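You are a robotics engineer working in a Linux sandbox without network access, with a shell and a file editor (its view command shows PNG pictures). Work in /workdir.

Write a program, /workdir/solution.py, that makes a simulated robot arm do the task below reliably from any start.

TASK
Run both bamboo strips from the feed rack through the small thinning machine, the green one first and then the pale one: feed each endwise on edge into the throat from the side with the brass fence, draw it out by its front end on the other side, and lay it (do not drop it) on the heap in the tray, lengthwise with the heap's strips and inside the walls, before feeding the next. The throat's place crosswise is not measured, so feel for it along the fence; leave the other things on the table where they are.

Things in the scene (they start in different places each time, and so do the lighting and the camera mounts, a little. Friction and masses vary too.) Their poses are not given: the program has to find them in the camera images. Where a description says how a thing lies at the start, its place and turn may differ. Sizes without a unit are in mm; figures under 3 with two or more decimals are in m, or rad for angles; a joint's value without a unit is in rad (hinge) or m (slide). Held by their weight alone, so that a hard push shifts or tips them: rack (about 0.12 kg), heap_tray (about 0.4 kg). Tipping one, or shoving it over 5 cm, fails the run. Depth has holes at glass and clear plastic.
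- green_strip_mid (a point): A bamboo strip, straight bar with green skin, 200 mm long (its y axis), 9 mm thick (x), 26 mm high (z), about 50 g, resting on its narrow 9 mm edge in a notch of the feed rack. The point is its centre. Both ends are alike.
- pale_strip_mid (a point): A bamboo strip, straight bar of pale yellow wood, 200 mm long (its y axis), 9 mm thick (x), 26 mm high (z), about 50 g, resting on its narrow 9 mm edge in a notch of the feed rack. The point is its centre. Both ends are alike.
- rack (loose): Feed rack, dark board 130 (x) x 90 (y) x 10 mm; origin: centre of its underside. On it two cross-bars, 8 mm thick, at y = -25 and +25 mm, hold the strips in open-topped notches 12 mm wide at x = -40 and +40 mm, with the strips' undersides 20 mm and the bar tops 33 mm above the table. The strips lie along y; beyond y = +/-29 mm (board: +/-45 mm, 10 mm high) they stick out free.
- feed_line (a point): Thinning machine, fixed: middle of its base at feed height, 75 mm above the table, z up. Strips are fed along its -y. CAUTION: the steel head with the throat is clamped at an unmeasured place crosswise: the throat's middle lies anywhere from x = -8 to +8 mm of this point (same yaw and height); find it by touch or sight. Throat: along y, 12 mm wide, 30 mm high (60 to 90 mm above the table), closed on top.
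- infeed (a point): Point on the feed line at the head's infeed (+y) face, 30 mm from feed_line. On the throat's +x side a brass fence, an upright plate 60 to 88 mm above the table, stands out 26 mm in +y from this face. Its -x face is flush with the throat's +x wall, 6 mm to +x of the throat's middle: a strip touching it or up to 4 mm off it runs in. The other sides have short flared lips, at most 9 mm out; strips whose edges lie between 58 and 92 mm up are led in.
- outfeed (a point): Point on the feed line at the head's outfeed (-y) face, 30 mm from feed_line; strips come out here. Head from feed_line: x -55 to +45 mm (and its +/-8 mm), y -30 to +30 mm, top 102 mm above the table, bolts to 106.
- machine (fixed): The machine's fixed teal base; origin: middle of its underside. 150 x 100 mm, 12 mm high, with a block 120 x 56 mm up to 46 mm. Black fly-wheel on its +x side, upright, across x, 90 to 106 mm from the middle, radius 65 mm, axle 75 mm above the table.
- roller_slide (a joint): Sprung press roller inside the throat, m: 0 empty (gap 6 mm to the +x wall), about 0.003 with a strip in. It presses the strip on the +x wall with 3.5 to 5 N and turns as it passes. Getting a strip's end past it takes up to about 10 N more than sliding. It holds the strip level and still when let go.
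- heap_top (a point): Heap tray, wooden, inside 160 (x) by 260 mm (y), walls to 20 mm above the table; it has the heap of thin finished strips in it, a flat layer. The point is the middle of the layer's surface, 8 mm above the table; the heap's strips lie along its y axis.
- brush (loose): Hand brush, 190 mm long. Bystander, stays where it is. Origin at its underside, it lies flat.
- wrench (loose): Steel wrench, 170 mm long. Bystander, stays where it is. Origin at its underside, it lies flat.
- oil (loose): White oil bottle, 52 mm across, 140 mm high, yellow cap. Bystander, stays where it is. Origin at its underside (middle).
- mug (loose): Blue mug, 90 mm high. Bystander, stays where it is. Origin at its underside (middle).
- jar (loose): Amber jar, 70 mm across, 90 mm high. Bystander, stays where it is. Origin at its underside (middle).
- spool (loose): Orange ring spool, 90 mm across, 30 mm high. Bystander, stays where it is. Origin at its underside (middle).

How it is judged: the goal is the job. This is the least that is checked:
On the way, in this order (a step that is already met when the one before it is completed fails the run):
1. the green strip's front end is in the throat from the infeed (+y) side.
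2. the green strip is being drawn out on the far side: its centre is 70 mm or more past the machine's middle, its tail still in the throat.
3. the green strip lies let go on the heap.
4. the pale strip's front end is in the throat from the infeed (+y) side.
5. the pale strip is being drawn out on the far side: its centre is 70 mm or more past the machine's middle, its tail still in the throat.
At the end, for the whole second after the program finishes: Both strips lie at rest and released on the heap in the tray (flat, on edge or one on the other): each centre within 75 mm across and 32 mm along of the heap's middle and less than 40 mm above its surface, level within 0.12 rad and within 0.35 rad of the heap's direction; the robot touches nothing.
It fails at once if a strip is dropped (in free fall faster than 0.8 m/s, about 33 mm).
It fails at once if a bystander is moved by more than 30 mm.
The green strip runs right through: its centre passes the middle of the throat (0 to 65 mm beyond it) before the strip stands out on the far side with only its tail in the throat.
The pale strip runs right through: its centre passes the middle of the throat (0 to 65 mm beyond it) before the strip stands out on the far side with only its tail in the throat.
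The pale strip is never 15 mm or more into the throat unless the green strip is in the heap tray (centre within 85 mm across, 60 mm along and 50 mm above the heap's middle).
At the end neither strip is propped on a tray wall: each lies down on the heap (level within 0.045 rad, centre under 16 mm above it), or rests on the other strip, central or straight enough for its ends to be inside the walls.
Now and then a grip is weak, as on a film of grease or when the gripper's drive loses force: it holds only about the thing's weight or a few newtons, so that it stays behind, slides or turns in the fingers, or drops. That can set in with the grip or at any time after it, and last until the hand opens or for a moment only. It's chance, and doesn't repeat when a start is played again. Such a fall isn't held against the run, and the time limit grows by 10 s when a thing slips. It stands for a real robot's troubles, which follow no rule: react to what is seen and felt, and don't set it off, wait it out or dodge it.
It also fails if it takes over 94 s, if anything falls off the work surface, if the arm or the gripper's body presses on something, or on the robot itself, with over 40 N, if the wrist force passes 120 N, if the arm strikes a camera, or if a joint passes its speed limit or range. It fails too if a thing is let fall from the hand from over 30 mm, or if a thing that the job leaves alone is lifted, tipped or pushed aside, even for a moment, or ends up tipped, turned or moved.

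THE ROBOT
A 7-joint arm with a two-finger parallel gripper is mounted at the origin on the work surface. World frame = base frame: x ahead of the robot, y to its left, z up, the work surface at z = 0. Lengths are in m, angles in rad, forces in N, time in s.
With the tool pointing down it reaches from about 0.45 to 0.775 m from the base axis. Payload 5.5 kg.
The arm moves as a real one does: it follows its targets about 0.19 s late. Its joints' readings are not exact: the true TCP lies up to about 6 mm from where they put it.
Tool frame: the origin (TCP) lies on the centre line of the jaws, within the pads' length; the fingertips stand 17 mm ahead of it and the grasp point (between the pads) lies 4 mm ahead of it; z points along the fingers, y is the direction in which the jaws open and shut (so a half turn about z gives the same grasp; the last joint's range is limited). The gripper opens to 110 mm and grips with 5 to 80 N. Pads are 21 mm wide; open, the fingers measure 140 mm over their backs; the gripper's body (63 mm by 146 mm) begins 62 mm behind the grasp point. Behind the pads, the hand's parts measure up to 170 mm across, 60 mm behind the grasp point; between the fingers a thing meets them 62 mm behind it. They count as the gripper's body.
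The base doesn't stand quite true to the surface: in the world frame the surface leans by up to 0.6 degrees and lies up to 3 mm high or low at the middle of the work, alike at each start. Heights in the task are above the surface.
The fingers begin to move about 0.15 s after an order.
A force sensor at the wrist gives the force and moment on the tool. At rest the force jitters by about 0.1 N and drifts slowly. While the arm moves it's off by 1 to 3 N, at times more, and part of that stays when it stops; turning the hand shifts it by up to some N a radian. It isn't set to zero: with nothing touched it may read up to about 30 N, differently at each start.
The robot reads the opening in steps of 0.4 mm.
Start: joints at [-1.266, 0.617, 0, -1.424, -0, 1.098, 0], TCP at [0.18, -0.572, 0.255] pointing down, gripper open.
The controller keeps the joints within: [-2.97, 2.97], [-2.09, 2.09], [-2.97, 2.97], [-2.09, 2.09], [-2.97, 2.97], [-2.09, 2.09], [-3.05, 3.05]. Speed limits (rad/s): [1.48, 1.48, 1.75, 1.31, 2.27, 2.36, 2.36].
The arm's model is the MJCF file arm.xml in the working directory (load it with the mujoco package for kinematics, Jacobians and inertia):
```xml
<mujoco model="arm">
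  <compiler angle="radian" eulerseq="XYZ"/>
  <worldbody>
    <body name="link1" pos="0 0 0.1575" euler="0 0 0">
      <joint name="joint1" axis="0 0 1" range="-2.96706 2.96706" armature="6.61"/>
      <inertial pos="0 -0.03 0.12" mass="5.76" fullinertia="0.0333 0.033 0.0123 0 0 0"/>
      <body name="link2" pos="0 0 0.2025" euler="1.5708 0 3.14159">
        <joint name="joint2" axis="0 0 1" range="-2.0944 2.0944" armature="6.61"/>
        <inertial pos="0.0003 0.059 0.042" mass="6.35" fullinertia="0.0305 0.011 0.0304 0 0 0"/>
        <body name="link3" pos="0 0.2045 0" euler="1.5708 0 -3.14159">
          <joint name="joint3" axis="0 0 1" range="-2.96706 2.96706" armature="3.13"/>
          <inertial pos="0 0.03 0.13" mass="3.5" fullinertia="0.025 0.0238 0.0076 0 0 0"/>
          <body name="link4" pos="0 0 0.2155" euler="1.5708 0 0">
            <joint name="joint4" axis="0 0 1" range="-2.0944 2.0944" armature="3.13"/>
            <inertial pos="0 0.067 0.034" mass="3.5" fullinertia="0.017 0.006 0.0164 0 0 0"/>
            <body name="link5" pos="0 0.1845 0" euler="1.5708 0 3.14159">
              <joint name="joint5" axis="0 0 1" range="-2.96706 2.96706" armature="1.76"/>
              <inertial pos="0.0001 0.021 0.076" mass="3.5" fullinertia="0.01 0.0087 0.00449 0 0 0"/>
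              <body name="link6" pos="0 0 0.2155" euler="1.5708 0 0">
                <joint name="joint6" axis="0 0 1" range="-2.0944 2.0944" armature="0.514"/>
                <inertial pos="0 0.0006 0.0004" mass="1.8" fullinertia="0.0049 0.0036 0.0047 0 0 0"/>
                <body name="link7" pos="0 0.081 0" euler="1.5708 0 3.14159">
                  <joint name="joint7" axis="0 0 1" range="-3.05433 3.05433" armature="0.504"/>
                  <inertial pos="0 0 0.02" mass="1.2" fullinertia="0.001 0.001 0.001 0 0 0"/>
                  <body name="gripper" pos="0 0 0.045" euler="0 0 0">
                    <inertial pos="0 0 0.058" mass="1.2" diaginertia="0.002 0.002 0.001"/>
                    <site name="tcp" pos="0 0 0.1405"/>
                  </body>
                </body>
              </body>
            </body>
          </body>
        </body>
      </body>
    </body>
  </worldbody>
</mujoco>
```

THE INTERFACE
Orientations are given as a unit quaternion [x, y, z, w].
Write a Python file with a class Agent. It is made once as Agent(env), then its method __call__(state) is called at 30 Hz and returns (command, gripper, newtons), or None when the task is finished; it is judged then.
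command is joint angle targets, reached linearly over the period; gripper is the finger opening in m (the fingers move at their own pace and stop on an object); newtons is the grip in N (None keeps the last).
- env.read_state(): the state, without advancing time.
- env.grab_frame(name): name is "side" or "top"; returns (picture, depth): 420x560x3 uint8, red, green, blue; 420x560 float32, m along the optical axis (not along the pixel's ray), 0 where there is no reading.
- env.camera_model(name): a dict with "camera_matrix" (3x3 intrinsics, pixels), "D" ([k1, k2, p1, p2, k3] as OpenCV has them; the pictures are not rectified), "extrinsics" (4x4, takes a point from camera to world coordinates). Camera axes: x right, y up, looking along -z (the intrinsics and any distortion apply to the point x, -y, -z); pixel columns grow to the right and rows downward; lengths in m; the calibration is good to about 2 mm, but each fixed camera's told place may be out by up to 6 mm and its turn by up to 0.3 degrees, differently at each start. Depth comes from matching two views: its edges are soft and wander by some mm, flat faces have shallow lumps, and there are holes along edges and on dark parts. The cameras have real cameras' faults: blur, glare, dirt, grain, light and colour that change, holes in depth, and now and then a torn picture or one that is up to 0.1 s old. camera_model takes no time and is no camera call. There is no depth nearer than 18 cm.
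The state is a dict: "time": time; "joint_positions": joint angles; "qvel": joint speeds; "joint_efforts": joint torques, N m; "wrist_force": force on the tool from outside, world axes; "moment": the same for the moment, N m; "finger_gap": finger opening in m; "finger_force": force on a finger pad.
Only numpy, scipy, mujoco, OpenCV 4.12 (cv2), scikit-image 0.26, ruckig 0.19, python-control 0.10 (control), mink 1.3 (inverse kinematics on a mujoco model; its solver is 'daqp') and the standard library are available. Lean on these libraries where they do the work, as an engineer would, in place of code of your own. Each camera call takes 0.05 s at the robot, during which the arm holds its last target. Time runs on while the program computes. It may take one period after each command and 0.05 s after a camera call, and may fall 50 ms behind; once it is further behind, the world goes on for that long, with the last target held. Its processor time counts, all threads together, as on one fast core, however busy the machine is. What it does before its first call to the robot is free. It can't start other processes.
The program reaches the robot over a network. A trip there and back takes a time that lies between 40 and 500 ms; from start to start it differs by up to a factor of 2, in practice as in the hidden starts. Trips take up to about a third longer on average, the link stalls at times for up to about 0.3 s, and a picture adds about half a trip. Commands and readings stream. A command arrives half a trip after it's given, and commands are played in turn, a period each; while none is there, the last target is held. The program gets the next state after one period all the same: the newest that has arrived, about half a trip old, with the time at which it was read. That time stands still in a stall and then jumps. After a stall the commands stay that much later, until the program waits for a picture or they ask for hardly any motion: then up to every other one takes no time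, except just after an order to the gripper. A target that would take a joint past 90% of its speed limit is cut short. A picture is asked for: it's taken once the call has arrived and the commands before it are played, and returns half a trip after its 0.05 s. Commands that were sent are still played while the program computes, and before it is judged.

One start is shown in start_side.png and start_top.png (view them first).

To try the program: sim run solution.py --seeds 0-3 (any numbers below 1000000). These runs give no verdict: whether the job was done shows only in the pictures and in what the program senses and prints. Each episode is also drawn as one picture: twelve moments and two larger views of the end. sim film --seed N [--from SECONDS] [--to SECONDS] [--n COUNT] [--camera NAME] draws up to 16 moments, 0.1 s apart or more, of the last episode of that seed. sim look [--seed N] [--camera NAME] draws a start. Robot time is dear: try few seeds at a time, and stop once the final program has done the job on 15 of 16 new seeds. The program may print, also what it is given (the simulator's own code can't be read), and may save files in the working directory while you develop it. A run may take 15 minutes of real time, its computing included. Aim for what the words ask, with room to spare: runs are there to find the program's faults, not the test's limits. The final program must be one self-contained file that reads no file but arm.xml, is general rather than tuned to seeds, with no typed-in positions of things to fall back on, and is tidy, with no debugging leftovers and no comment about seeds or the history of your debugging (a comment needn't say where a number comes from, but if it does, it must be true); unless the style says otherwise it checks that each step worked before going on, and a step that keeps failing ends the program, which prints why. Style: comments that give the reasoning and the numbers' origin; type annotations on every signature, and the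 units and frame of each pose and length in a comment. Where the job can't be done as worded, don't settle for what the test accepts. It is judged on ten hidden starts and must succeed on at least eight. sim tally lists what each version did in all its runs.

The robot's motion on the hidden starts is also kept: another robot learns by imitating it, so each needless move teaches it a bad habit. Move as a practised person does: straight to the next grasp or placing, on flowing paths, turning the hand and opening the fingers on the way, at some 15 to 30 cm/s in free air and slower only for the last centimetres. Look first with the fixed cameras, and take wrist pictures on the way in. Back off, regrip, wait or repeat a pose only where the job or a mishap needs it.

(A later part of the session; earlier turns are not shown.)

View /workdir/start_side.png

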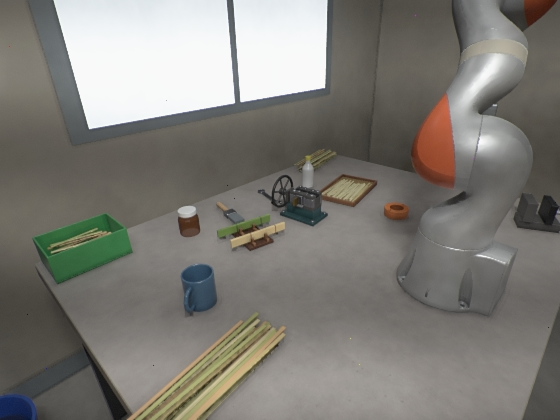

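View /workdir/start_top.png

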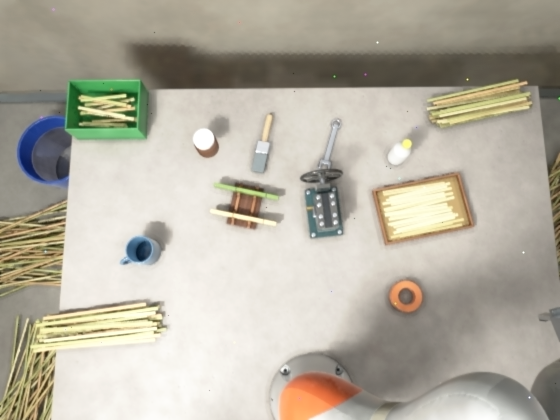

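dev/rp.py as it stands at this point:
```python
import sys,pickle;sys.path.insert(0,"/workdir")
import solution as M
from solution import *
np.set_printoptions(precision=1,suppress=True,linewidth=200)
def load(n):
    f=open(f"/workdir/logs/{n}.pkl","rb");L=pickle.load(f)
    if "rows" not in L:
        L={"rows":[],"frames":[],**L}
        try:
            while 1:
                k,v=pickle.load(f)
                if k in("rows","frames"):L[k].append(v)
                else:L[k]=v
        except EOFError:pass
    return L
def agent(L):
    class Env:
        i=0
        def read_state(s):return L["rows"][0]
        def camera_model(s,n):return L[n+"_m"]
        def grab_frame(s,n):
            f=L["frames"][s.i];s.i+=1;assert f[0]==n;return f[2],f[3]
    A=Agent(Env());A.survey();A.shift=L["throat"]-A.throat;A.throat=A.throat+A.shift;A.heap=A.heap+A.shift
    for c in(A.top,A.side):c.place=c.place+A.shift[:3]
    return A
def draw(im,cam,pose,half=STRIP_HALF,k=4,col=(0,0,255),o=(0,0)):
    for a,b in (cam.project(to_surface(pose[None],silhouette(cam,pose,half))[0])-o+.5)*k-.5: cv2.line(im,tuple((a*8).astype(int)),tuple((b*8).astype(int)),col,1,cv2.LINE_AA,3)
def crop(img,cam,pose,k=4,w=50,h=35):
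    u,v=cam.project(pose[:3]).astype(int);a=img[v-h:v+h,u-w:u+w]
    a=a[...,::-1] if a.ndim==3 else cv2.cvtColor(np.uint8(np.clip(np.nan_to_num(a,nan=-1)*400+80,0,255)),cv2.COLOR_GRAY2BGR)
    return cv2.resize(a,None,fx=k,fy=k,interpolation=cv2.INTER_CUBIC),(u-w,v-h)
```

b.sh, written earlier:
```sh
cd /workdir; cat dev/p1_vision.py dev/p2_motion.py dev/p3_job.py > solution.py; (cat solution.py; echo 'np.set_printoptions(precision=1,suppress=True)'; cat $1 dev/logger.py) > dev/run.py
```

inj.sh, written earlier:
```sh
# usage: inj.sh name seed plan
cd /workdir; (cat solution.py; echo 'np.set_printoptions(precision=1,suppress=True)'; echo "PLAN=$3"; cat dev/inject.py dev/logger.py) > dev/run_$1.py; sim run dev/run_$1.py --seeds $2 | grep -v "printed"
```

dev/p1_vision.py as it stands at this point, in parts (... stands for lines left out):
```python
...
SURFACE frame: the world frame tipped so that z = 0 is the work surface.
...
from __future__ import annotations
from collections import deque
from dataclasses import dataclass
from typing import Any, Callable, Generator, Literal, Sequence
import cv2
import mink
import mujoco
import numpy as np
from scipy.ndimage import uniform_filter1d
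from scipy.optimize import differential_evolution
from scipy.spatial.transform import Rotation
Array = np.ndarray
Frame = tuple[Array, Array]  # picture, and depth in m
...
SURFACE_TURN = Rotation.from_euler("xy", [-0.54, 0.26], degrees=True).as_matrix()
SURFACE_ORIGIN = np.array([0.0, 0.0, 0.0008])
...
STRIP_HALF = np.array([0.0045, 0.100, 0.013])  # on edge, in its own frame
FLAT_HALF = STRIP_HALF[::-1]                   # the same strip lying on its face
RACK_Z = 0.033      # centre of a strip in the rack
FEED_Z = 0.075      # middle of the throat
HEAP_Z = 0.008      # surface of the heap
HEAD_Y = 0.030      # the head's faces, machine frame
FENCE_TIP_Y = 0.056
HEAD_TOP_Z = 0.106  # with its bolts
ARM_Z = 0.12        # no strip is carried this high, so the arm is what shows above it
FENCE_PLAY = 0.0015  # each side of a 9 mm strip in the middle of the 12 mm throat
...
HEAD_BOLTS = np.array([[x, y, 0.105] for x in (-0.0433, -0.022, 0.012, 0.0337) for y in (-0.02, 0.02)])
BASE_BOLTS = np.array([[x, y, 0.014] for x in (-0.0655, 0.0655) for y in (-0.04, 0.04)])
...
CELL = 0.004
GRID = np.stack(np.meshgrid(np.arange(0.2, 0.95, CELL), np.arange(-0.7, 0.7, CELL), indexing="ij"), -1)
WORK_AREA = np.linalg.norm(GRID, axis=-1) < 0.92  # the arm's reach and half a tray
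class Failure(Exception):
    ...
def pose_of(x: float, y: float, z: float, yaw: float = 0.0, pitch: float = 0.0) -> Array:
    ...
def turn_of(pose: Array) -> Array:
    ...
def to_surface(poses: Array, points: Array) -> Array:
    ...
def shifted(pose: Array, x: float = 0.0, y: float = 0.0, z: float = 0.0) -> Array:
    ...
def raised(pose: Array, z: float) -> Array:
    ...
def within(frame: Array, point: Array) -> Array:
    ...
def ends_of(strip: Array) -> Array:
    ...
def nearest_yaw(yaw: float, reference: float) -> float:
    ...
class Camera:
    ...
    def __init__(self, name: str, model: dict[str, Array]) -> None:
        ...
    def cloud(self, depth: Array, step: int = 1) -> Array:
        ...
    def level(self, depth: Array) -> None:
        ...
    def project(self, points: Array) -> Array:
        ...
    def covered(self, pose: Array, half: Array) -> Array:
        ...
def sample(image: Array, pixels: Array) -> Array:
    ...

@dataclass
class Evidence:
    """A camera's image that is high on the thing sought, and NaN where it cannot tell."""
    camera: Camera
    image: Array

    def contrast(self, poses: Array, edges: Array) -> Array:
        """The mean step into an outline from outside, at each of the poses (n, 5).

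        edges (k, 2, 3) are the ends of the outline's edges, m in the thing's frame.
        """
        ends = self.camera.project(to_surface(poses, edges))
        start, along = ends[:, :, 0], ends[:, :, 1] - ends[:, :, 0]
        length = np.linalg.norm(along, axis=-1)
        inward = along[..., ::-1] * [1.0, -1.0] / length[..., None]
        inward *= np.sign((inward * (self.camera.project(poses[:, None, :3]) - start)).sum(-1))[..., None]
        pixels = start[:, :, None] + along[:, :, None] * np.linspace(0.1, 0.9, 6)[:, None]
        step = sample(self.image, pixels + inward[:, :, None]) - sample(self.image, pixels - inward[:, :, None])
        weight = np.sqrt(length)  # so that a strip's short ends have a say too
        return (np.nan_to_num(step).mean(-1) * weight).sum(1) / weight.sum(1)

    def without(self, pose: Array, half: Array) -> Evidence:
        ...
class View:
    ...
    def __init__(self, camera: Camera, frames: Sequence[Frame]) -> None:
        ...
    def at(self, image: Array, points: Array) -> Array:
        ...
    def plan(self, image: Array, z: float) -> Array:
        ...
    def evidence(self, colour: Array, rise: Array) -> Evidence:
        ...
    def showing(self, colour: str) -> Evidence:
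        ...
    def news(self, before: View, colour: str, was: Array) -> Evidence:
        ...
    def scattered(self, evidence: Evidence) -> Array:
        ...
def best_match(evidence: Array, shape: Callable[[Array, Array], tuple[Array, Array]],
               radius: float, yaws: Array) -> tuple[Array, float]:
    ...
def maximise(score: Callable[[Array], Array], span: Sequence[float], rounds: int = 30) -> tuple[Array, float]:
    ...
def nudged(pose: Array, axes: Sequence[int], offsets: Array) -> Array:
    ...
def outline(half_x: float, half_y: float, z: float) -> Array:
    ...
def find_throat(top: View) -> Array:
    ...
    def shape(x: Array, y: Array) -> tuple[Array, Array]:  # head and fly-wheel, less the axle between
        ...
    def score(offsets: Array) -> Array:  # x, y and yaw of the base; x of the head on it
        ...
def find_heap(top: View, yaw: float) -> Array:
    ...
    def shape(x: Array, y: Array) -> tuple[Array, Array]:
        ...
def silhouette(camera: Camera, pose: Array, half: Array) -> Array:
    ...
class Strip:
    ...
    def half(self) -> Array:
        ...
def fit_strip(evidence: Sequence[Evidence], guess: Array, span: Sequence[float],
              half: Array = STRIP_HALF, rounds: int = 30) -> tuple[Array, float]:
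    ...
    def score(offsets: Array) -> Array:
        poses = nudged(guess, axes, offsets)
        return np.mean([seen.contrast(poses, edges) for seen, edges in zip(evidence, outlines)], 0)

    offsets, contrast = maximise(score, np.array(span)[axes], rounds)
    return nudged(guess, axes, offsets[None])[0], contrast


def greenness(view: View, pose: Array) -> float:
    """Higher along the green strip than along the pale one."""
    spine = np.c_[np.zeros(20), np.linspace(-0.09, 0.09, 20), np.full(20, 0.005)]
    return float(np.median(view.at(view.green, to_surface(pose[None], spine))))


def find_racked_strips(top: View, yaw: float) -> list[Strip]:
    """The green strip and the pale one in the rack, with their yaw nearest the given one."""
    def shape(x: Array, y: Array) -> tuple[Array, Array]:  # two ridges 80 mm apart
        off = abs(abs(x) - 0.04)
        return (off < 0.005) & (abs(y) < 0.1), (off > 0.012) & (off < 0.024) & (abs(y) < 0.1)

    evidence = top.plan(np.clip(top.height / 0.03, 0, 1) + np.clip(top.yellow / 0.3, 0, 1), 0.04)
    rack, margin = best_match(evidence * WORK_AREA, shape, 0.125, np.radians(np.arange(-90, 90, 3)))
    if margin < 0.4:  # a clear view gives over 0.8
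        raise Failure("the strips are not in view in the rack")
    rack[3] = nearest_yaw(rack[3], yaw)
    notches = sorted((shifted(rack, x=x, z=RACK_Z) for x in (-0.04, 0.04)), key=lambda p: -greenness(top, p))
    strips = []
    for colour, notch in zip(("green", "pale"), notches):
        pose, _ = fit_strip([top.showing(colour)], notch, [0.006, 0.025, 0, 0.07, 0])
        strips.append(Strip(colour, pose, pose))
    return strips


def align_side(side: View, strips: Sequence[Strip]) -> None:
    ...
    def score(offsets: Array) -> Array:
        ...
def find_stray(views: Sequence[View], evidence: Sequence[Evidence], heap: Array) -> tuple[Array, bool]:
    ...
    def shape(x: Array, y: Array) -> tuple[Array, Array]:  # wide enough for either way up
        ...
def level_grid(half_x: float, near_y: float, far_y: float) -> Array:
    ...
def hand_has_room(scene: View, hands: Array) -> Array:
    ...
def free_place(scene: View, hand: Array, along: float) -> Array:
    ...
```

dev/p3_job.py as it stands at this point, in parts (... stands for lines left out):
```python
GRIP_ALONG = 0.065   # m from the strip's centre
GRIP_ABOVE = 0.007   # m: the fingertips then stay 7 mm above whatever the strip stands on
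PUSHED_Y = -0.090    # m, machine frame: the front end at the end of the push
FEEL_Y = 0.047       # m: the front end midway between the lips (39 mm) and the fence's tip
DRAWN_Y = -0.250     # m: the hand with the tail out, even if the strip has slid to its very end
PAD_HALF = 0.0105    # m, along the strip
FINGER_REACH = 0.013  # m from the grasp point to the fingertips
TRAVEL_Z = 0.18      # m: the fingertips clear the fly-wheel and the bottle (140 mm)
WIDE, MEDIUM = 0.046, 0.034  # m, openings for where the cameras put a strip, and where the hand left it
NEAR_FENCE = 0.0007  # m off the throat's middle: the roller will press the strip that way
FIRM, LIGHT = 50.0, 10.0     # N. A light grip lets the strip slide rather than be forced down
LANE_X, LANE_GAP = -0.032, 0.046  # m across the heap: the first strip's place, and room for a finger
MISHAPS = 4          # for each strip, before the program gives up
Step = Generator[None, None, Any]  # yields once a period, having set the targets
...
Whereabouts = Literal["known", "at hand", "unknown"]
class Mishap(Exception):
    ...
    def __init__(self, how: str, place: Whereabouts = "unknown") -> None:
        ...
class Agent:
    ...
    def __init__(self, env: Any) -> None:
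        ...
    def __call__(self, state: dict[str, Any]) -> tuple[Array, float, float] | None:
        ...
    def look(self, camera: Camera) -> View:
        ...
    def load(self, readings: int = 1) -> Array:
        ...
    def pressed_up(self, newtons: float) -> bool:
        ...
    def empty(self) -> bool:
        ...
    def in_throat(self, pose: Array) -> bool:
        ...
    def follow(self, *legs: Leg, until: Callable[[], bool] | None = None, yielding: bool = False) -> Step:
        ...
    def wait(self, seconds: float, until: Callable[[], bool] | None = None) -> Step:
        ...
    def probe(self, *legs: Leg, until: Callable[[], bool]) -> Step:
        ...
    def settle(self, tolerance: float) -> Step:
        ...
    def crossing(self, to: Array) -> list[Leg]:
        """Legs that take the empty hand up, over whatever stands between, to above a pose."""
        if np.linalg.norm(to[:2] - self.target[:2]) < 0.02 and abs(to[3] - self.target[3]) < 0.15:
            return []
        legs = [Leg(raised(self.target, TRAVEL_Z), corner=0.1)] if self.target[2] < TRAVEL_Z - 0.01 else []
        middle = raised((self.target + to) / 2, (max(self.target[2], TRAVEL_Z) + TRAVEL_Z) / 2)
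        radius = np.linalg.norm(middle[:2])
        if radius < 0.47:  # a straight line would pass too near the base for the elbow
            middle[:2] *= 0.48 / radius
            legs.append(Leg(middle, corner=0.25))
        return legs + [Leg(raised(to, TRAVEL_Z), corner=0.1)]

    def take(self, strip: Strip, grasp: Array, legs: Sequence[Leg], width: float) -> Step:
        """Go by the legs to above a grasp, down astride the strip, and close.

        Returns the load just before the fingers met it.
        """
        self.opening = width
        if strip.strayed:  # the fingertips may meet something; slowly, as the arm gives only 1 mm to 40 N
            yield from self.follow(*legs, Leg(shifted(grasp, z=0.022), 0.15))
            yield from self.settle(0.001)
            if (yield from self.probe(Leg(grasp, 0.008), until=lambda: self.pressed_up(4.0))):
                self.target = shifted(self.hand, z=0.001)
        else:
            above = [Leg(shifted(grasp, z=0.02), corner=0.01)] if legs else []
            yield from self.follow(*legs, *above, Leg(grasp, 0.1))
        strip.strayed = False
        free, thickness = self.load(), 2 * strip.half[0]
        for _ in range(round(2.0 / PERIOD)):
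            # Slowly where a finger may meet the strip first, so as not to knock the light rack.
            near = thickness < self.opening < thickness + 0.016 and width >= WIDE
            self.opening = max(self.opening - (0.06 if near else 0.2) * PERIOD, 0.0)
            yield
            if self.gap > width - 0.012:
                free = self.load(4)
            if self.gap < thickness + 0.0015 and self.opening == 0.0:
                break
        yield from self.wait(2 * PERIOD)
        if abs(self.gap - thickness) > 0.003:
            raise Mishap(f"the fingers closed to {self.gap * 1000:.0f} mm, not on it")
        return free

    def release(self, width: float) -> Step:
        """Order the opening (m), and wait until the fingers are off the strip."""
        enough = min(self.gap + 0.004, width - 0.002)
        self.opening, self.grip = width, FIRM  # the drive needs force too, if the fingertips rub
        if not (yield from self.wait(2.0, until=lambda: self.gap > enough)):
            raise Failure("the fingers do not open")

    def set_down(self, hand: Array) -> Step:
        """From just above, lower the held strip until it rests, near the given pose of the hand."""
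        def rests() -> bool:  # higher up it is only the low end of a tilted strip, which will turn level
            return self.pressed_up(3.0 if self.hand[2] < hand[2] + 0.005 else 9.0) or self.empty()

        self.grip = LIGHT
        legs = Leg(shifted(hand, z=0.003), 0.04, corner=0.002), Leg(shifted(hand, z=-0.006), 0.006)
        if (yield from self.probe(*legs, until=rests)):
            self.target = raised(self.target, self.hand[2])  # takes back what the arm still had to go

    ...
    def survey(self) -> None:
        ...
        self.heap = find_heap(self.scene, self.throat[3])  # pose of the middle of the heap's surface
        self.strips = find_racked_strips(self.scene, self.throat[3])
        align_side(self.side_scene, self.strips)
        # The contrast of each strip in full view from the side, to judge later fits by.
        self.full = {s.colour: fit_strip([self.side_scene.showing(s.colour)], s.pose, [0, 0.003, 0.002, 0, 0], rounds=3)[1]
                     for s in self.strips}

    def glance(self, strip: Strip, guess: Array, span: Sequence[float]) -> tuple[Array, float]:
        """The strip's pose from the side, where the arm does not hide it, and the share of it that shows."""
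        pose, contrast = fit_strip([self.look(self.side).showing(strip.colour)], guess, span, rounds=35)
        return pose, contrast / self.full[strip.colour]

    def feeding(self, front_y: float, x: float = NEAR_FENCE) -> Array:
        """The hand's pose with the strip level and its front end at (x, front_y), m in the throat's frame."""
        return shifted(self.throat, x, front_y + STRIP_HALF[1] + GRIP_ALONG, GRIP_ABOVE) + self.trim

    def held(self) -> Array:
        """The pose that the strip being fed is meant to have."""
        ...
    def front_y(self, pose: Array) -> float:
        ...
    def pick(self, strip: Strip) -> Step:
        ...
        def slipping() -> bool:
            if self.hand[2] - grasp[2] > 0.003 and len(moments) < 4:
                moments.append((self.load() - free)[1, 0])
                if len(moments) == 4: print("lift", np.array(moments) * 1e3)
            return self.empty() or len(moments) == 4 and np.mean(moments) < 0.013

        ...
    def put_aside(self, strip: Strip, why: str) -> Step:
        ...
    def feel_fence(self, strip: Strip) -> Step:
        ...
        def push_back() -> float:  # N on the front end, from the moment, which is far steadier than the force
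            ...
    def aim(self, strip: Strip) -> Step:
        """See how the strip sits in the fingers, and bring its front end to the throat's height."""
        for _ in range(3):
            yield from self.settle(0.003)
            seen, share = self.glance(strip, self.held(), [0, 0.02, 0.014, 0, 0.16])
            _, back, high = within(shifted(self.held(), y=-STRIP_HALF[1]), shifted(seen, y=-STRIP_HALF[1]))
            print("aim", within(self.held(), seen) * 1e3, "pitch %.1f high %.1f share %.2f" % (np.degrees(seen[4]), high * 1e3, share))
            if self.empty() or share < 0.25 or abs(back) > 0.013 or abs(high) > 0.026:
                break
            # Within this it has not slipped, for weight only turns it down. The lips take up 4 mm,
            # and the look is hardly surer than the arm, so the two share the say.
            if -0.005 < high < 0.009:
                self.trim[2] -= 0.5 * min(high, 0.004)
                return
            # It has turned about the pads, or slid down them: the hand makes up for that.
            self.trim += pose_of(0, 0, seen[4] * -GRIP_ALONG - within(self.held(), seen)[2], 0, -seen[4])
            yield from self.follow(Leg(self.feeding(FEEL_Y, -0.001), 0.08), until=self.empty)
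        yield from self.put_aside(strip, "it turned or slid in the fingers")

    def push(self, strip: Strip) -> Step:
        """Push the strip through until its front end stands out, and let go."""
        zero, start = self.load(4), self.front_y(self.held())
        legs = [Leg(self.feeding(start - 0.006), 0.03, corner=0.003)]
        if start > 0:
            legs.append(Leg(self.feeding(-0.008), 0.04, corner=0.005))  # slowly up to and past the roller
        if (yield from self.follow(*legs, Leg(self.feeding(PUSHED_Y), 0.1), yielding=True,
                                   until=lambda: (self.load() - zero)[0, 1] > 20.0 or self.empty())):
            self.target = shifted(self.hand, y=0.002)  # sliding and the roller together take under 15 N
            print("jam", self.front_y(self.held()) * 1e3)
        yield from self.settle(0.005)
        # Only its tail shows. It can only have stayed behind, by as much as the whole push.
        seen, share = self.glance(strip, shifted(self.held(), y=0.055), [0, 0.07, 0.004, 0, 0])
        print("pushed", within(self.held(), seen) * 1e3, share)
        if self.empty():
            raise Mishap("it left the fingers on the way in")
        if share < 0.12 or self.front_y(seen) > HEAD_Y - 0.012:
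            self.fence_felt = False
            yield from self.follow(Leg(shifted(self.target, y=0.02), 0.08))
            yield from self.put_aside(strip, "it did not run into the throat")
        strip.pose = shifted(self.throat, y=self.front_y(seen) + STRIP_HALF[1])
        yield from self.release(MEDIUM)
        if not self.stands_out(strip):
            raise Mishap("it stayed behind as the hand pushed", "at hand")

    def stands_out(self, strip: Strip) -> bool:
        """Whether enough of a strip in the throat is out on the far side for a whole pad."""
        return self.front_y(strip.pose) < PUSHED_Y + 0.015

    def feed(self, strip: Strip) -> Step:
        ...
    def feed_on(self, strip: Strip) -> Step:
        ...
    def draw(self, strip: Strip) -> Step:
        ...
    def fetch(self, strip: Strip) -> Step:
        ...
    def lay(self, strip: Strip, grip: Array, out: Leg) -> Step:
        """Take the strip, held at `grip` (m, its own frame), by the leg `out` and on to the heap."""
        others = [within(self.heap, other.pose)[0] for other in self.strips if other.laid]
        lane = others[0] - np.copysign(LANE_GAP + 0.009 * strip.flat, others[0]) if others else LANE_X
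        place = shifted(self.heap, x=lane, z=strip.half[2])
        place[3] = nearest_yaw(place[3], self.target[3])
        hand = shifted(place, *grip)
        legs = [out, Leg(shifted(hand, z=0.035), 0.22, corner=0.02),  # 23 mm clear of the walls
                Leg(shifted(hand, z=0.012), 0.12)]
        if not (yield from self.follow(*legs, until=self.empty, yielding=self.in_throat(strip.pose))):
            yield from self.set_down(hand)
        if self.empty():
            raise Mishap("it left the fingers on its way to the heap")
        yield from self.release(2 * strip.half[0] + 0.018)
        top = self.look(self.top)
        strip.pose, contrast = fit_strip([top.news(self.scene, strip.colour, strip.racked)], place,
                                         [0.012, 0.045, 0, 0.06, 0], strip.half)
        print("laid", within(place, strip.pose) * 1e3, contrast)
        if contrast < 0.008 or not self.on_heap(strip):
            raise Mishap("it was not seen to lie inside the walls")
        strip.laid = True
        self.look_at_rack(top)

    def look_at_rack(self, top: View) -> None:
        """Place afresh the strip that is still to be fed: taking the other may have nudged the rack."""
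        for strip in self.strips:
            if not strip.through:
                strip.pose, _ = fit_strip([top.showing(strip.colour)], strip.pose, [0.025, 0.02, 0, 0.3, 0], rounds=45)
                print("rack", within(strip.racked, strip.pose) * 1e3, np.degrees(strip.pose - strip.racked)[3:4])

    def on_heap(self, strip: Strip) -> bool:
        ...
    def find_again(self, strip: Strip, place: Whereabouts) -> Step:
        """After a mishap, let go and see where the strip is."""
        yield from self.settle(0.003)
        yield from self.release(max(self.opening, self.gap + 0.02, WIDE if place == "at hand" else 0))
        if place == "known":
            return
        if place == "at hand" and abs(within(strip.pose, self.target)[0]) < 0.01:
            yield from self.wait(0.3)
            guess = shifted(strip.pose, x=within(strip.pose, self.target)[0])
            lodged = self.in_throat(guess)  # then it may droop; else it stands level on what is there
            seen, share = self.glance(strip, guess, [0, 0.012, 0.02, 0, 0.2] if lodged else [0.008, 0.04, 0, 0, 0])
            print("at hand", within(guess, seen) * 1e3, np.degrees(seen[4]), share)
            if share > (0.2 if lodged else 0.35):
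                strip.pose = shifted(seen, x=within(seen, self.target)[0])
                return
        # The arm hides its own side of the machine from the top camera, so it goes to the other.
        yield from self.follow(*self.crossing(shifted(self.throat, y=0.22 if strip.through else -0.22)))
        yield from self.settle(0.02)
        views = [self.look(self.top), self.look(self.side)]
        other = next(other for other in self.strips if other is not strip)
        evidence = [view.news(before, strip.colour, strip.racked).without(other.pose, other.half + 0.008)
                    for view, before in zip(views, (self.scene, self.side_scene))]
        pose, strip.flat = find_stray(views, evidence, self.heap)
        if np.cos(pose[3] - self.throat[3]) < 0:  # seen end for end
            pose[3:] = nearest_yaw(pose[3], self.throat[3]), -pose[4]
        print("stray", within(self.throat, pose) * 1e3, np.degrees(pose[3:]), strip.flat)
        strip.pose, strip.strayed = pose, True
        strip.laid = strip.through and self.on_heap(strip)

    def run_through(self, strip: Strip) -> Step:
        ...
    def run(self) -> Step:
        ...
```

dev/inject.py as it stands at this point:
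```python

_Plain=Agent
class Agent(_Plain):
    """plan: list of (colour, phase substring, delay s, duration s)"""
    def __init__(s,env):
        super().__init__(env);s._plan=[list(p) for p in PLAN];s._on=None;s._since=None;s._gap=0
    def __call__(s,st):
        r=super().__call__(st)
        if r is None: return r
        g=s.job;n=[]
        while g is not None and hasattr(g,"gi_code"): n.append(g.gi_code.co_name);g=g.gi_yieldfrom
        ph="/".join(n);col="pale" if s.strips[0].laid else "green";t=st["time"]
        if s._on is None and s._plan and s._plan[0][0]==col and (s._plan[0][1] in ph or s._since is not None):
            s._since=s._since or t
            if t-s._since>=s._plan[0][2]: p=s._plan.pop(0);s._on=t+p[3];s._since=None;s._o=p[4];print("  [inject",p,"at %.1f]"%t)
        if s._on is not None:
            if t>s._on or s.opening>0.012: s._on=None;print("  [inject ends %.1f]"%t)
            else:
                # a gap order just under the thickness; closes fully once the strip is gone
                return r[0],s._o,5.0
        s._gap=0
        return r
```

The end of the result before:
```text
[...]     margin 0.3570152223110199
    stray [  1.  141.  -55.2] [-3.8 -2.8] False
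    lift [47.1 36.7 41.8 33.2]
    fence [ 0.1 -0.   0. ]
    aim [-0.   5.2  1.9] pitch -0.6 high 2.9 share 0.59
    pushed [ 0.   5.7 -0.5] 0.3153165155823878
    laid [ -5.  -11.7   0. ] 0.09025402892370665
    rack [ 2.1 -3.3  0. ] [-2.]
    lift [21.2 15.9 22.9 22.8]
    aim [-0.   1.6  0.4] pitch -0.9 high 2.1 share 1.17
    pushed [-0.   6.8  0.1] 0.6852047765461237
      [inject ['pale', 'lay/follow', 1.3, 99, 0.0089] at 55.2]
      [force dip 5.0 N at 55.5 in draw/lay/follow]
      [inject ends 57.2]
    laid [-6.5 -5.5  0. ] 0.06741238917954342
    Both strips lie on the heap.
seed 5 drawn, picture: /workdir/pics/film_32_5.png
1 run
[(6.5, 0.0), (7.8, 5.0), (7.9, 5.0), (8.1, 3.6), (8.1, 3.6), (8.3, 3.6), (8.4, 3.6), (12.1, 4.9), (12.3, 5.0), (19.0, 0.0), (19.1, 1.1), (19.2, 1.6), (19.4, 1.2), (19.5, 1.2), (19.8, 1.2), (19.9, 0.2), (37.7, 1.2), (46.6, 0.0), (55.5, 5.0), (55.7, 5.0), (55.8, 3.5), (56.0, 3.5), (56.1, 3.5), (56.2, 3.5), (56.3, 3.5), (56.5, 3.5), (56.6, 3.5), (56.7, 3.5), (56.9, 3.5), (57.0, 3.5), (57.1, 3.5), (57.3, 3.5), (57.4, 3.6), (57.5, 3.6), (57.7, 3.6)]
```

```bash
cd /workdir; sh dev/inj.sh a 6 '[("green","push/follow",0.85,99,.00897),("pale","lay/follow",1.1,99,.00897)]' > a.txt & sh dev/inj.sh b 8 '[("green","pick/follow",1.0,99,.00897),("pale","lay/follow",0.3,99,.00899)]' > b.txt &  sh dev/inj.sh c 10 '[("green","lay/follow",1.5,99,.0095),("pale","pick/follow",0.6,99,.00897)]' > c.txt; wait; cat a.txt b.txt c.txt; rm a.txt b.txt c.txt
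```

```text
seed 6: ran (37.47 s, 0.57 s of it while the program computed)
  peaks (forces smoothed over 0.04 s; joint_speed as a share of its limit): {'wrist_N': 34.47, 'joint_speed': 0.5}
    LOG 27394_8268
    lift [42.5 41.4 35.1 37.4]
    fence [ 2.5 -0.3  0. ]
    aim [ 0.  -1.6  1.7] pitch 0.5 high 0.9 share 0.87
      [inject ['green', 'push/follow', 0.85, 99, 0.00897] at 10.6]
      [force dip 5.0 N at 10.8 in feed/push/follow]
    pushed [-0.   0.7 -0.6] 0.4216818196777408
      [inject ends 12.6]
    laid [-1.  -8.1  0. ] 0.10261136077820283
    rack [ 0.1 -3.8  0. ] [-0.1]
    lift [23.6 23.8 24.9 28.9]
    aim [ 0.   3.  -0.1] pitch 0.2 high -0.6 share 0.94
    pushed [-0.   5.6  0.4] 0.5423659876379091
      [inject ['pale', 'lay/follow', 1.1, 99, 0.00897] at 31.4]
      [force dip 5.0 N at 31.6 in draw/lay/follow]
      [inject ends 34.8]
    laid [-0.3  3.8  0. ] 0.042813843170381345
    Both strips lie on the heap.
seed 6 drawn, picture: /workdir/pics/film_35_6.png
1 run
seed 8: ran (63.56 s, 0.99 s of it while the program computed)
  peaks (forces smoothed over 0.04 s; joint_speed as a share of its limit): {'wrist_N': 33.25, 'joint_speed': 0.52}
    LOG 27394_8262
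    lift [32.4 32.9 27.9 32.4]
      [inject ['green', 'pick/follow', 1.0, 99, 0.00897] at 7.3]
      [force dip 4.7 N at 7.6 in feed/pick/follow]
    The green strip: it did not meet the fence.
      [inject ends 13.6]
    at hand [6.8 2.9 0. ] 0.0 0.6479901158859604
    lift [27.5 24.  30.2 33.3]
    fence [-3.3  0.2 -0. ]
    aim [0.  1.7 2.9] pitch 0.7 high 1.7 share 0.66
    pushed [-0.   0.7  1.6] 0.3884468767822789
    laid [ -3.7 -12.7   0. ] 0.1950827947477384
    rack [ 7.4 -8.5  0. ] [2.]
    lift [33.5 35.3 27.6 28.4]
    aim [-0.   8.4  0.7] pitch 0.7 high -0.4 share 0.69
    pushed [-0.   9.9  2.3] 0.3889839915946028
      [inject ['pale', 'lay/follow', 0.3, 99, 0.00899] at 40.4]
      [force dip 4.8 N at 40.6 in draw/lay/follow]
      [inject ends 45.0]
    laid [-0.7 16.5  0. ] 0.006701409634289707
    The pale strip: it was not seen to lie inside the walls.
    margin 0.2680404484272003
    stray [   1.4 -139.5  -62. ] [-4.6  0. ] False
    laid [-4.3 -6.   0. ] 0.05660800615783914
    Both strips lie on the heap.
seed 8 drawn, picture: /workdir/pics/film_33_8.png
1 run
seed 10: ran (78.38 s, 0.63 s of it while the program computed)
  peaks (forces smoothed over 0.04 s; joint_speed as a share of its limit): {'wrist_N': 34.65, 'joint_speed': 0.54}
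    LOG 27394_8267
    lift [24.7 22.6 21.7 18.8]
      [force dip 23.5 N at 9.2 in feed/feel_fence/follow]
    The green strip: it did not meet the fence.
    at hand [5.2 0.5 0. ] 0.0 0.6072765712930763
    lift [17.1 18.8 17.1 13. ]
    fence [-1.9  0.2 -0. ]
    aim [-0.   3.2  2.9] pitch 0.7 high 1.8 share 0.70
    pushed [-0.   1.8  1.3] 0.36841215678892614
      [force dip 11.1 N at 25.1 in draw/lay/follow]
    The green strip: it stayed behind as the hand pulled.
      [inject ['green', 'lay/follow', 1.5, 99, 0.0095] at 26.4]
      [inject ends 26.4]
    laid [ -4.  -10.1   0. ] 0.14218903145549838
    rack [4.6 4.4 0. ] [1.7]
    lift [26.  29.9 26.8 29.3]
      [inject ['pale', 'pick/follow', 0.6, 99, 0.00897] at 36.9]
      [force dip 5.0 N at 37.1 in feed/pick/follow]
    aim [-0.  -0.7 10.2] pitch 1.7 high 7.2 share 0.39
    pushed [ -0.  -12.2   4. ] 0.05307959033930776
    The pale strip: it did not run into the throat.
      [inject ends 44.3]
    at hand [ 5.2 39.9  0. ] 0.0 0.5720477377497543
    lift [-4.3 -5.9 -3.3  2.9]
    The pale strip: it slipped as it was lifted.
    at hand [ 4.5 39.9  0. ] 0.0 0.5806519160092503
    lift [13.6 19.7 19.1 15. ]
    The pale strip: it did not meet the fence.
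    at hand [ 2.9 37.8  0. ] 0.0 0.6649404767142959
    lift [31.2 30.5 27.8 27.6]
    fence [ 0.1 -0.   0. ]
    aim [0. 2. 3.] pitch 0.3 high 2.4 share 0.88
    pushed [-0.   1.8  0.4] 0.4449473859033689
    laid [-4.8 -6.1  0. ] 0.07813917096806089
    Both strips lie on the heap.
seed 10 drawn, picture: /workdir/pics/film_34_10.png
1 run
```

```bash
cd /workdir; cat > dev/t7.py <<'E'
from rp import *
import glob,os
res=[]
for n in sorted(glob.glob("logs/2[67][7-9,1-4]*")):
    n=os.path.basename(n)[:-4];L=load(n)
    if "trim" not in L["rows"][0]:continue
    A=agent(L);R=L["rows"];st=A.strips[1];p0=st.pose+A.shift
    for j,(c,i,im,z) in enumerate(L["frames"]):
        if j>3 and c=="top" and "lay" in R[i-1]["phase"]:
            V=View(A.top,[(im,z)]);E=V.showing("pale");p,k=fit_strip([E],p0,[.025,.02,0,.3,0],rounds=45)
            p2,k2=fit_strip([E],p,[.003,.015,0,.02,0],rounds=25)
            ys=np.arange(-.02,.0201,.001);P=nudged(p,[1],ys[:,None]);o=[]
            for img in(E.image,V.yellow):
              def m(y0,y1):
                x,y=np.meshgrid([-.003,0,.003],np.linspace(y0,y1,4));return sample(img,A.top.project(to_surface(P,np.c_[x.ravel(),y.ravel(),x.ravel()*0+.006]))).mean(1)
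              o.append(ys[np.argmax(m(.088,.098)+m(-.098,-.088)-m(.102,.112)-m(-.112,-.102))])
            y=within(p0,p)[1];r=np.array([y,within(p0,p2)[1],y+o[0],y+o[1]])*1e3;print(n,r,k.round(3),k2.round(3));res.append(r);break
print(np.std(res,0))
E
python dev/t7.py
```

```text
26754_23812 [2.2 2.2 1.2 3.2] 0.128 0.128
26754_23813 [1.2 1.1 0.2 1.2] 0.202 0.202
26754_23815 [2.8 2.8 1.8 2.8] 0.189 0.189
26754_23817 [0.9 0.9 2.9 2.9] 0.145 0.145
26842_28149 [-3.2 -3.2 -3.2 -2.2] 0.198 0.198
26842_28150 [-1.2 -1.2  0.8  0.8] 0.18 0.18
26842_28151 [ 0.3  0.3 -1.7 -2.7] 0.162 0.162
26842_28154 [4.4 4.3 2.4 2.4] 0.174 0.174
26889_30225 [-0.7 -0.7 -1.7 -0.7] 0.298 0.298
26889_30226 [4.7 4.7 2.7 2.7] 0.073 0.073
26891_30312 [1.9 1.9 1.9 1.9] 0.159 0.159
26900_30854 [-0.6 -0.6 -0.6 -2.6] 0.077 0.077
27186_5686 [4.6 4.6 1.6 1.6] 0.176 0.176
27302_6936 [-3.3 -3.3 -2.3 -2.3] 0.2 0.2
27394_8262 [-8.5 -9.3 -3.5 -2.5] 0.259 0.259
27394_8267 [4.4 4.4 2.4 1.4] 0.156 0.156
27394_8268 [-3.8 -3.8 -0.8  0.2] 0.187 0.187
[3.5 3.6 2.1 2.1]
```

```bash
cd /workdir; python - <<'E'
s=open("dev/p1_vision.py").read()
s=s.replace('''def greenness(''','''def fit_from_above(top: Evidence, guess: Array, span: Sequence[float],
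                   half: Array = STRIP_HALF) -> tuple[Array, float]:
    """As fit_strip, then placed lengthwise by its ends alone: what lies along its sides misleads."""
    pose, contrast = fit_strip([top], guess, span, half, 45)
    poses = nudged(pose, [1], np.arange(-0.012, 0.0121, 0.001)[:, None])
    x, y = np.meshgrid([-0.003, 0.0, 0.003], np.linspace(0.002, 0.012, 4))  # a patch by an end, m
    step = np.zeros(len(poses))
    for end in (-1, 1):
        inside, outside = (np.c_[x.ravel(), end * (STRIP_HALF[1] + way * y.ravel()), np.full(x.size, half[2] / 2)]
                           for way in (-1, 1))
        rise = top.at(to_surface(poses, inside)) - top.at(to_surface(poses, outside))
        if np.isfinite(rise).all():  # the arm does not hide this end
            step += rise.mean(1)
    return poses[step.argmax()] if step.any() else pose, contrast


def greenness(''')
s=s.replace('''    def contrast(self, poses''','''    def at(self, points: Array) -> Array:
        """Its values where the points (n, ..., 3; m) show."""
        return sample(self.image, self.camera.project(points))

    def contrast(self, poses''')
s=s.replace("fit_strip([top.showing(colour)], notch,","fit_from_above(top.showing(colour), notch,")
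open("dev/p1_vision.py","w").write(s)
s=open("dev/p3_job.py").read()
s=s.replace("fit_strip([top.showing(strip.colour)], strip.pose, [0.025, 0.02, 0, 0.3, 0], rounds=45)","fit_from_above(top.showing(strip.colour), strip.pose, [0.025, 0.02, 0, 0.3, 0])")
s=s.replace('''fit_strip([top.news(self.scene, strip.colour, strip.racked)], place,
                                         [0.012''','''fit_from_above(top.news(self.scene, strip.colour, strip.racked), place,
                                              [0.012''')
s=s.replace("if contrast < 0.008 or","if contrast < 0.015 or")
# glance with several guesses
a=s.index("    def glance");b=s.index("    def feeding")
s=s[:a]+'''    def glance(self, strip: Strip, span: Sequence[float], *guesses: Array) -> tuple[Array, float]:
        """The strip's pose within span of one of the guesses, and the share of it that shows.

        It is seen from the side, because the arm hides it from the top camera.
        """
        seen = self.look(self.side).showing(strip.colour)
        pose, contrast = max((fit_strip([seen], guess, span, rounds=35) for guess in guesses), key=lambda fit: fit[1])
        return pose, contrast / self.full[strip.colour]

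'''+s[b:]
s=s.replace("seen, share = self.glance(strip, self.held(), [0, 0.02, 0.014, 0, 0.16])",'''hanging = shifted(self.target + pose_of(0, 0, 0, 0, 0.3), y=-GRIP_ALONG, z=-GRIP_ABOVE)
            seen, share = self.glance(strip, [0, 0.02, 0.014, 0, 0.16], self.held(), hanging)''')
s=s.replace("share < 0.25 or abs(back) > 0.013","share < 0.35 or abs(back) > 0.016")
s=s.replace("self.glance(strip, shifted(self.held(), y=0.055), [0, 0.07, 0.004, 0, 0])","self.glance(strip, [0, 0.07, 0.004, 0, 0], shifted(self.held(), y=0.055))")
s=s.replace("PUSHED_Y + 0.015","PUSHED_Y + 0.02")
s=s.replace("            seen, share = self.glance(strip, guess, [0, 0.012, 0.02, 0, 0.2] if lodged else [0.008, 0.04, 0, 0, 0])",'''            if lodged:
                seen, share = self.glance(strip, [0, 0.012, 0.02, 0, 0.2], guess)
            else:  # it may have been pushed back through the fingers
                seen, share = self.glance(strip, [0.008, 0.04, 0, 0, 0], guess, shifted(guess, y=0.075))''')
# lift check
s=s.replace("len(moments) < 4","len(moments) < 5").replace("len(moments) == 4","len(moments) == 5").replace("np.mean(moments) < 0.013","np.mean(moments) < 0.01").replace("free = self.load(4)","free = self.load(6)")
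# release
a=s.index("        self.opening, self.grip = width, FIRM  # the drive");b=s.index("    def set_down")
s=s[:a]+'''        self.opening = width
        for self.grip in (self.grip, FIRM):  # fingertips that rub on something need the drive's force
            if (yield from self.wait(1.2, until=lambda: self.gap > enough)):
                return
        raise Failure("the fingers do not open")

'''+s[b:]
s=s.replace("for self.grip in (self.grip, FIRM):  # fingertips that rub on something need the drive's force\n","for newtons in (self.grip, FIRM):  # fingertips that rub on something need the drive's force\n            self.grip = newtons\n")
s=s.replace("        strip.strayed = False\n","        strip.strayed, self.grip = False, FIRM\n")
s=s.replace("self.hand[2])  # takes back what the arm still had to go","self.hand[2] + 0.0003)  # back to where it first touched")
# near crossings
s=s.replace('''        if np.linalg.norm(to[:2] - self.target[:2]) < 0.02 and abs(to[3] - self.target[3]) < 0.15:
            return []
''','''        x, y, _ = within(to, self.target)
        if abs(x) < 0.01 and abs(y) < 0.12 and abs(to[3] - self.target[3]) < 0.1:  # it is astride that strip
            over = max(self.target[2], to[2] + 0.025)
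            return [Leg(raised(self.target, over), corner=0.01), Leg(raised(to, over), corner=0.01)] if abs(y) > 0.005 else []
''')
open("dev/p3_job.py","w").write(s)
s=open("dev/inject.py").read()
s=s.replace("if t-s._since>=s._plan[0][2]:","if (t-s._since>=s._plan[0][2] if isinstance(s._plan[0][2],float) else s.front_y(s.held())*1e3<s._plan[0][2]):")
open("dev/inject.py","w").write(s)
E
sh dev/b.sh; sh dev/inj.sh a 7 '[("green","push/follow",4,99,.0098),("pale","push/follow",-35,99,.0105)]' > a.txt & sh dev/inj.sh b 9 '[("green","pick/follow",0.6,99,.00897),("pale","lay/follow",1.6,0.3,.0098)]' > b.txt ; wait; cat a.txt b.txt; rm a.txt b.txt
```

```text
seed 7: ran (23.27 s, 1.12 s of it while the program computed)
  peaks (forces smoothed over 0.04 s; joint_speed as a share of its limit): {'wrist_N': 18.38, 'joint_speed': 0.66}
    LOG 27599_11975
    lift [50.1 47.  49.5 42.6 40. ]
      [force dip 21.1 N at 7.1 in feed/pick/follow]
    fence [4.9 0.5 0. ]
    aim [ 0.   8.1 -7.4] pitch 9.4 high -23.8 share 0.85
    aim [-0.   2.1 -2.3] pitch -0.3 high -1.8 share 0.77
      [inject ['green', 'push/follow', 4, 99, 0.0098] at 12.2]
      [force dip 5.0 N at 12.5 in feed/push/follow]
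    pushed [-0.  -1.9 -4. ] 0.08287393178563218
    The green strip: it did not run into the throat.
      [inject ends 18.4]
    at hand [ 8.  34.9  0. ] 0.0 0.07768299577578062
    margin 0.3676905333995819
    stray [-99.   91.3 -70.5] [89.3 -0. ] True
    Stopped: the green strip has fallen on its face and cannot be fed on edge.
seed 7 drawn, picture: /workdir/pics/film_37_7.png
1 run
seed 9: ran (18.46 s, 1.1 s of it while the program computed)
  peaks (forces smoothed over 0.04 s; joint_speed as a share of its limit): {'wrist_N': 41.12, 'joint_speed': 0.54}
    LOG 27599_11972
    lift [48.  44.1 42.5 48.5 40.3]
      [inject ['green', 'pick/follow', 0.6, 99, 0.00897] at 6.4]
      [force dip 4.8 N at 6.5 in feed/pick/follow]
    The green strip: it did not meet the fence.
      [inject ends 13.0]
    at hand [ 8.  13.8  0. ] 0.0 0.005363889441509567
    margin 0.29832491278648376
    stray [ -1.2 214.2 -70.5] [-15.1   0. ] True
    Stopped: the green strip has fallen on its face and cannot be fed on edge.
seed 9 drawn, picture: /workdir/pics/film_36_9.png
1 run
```

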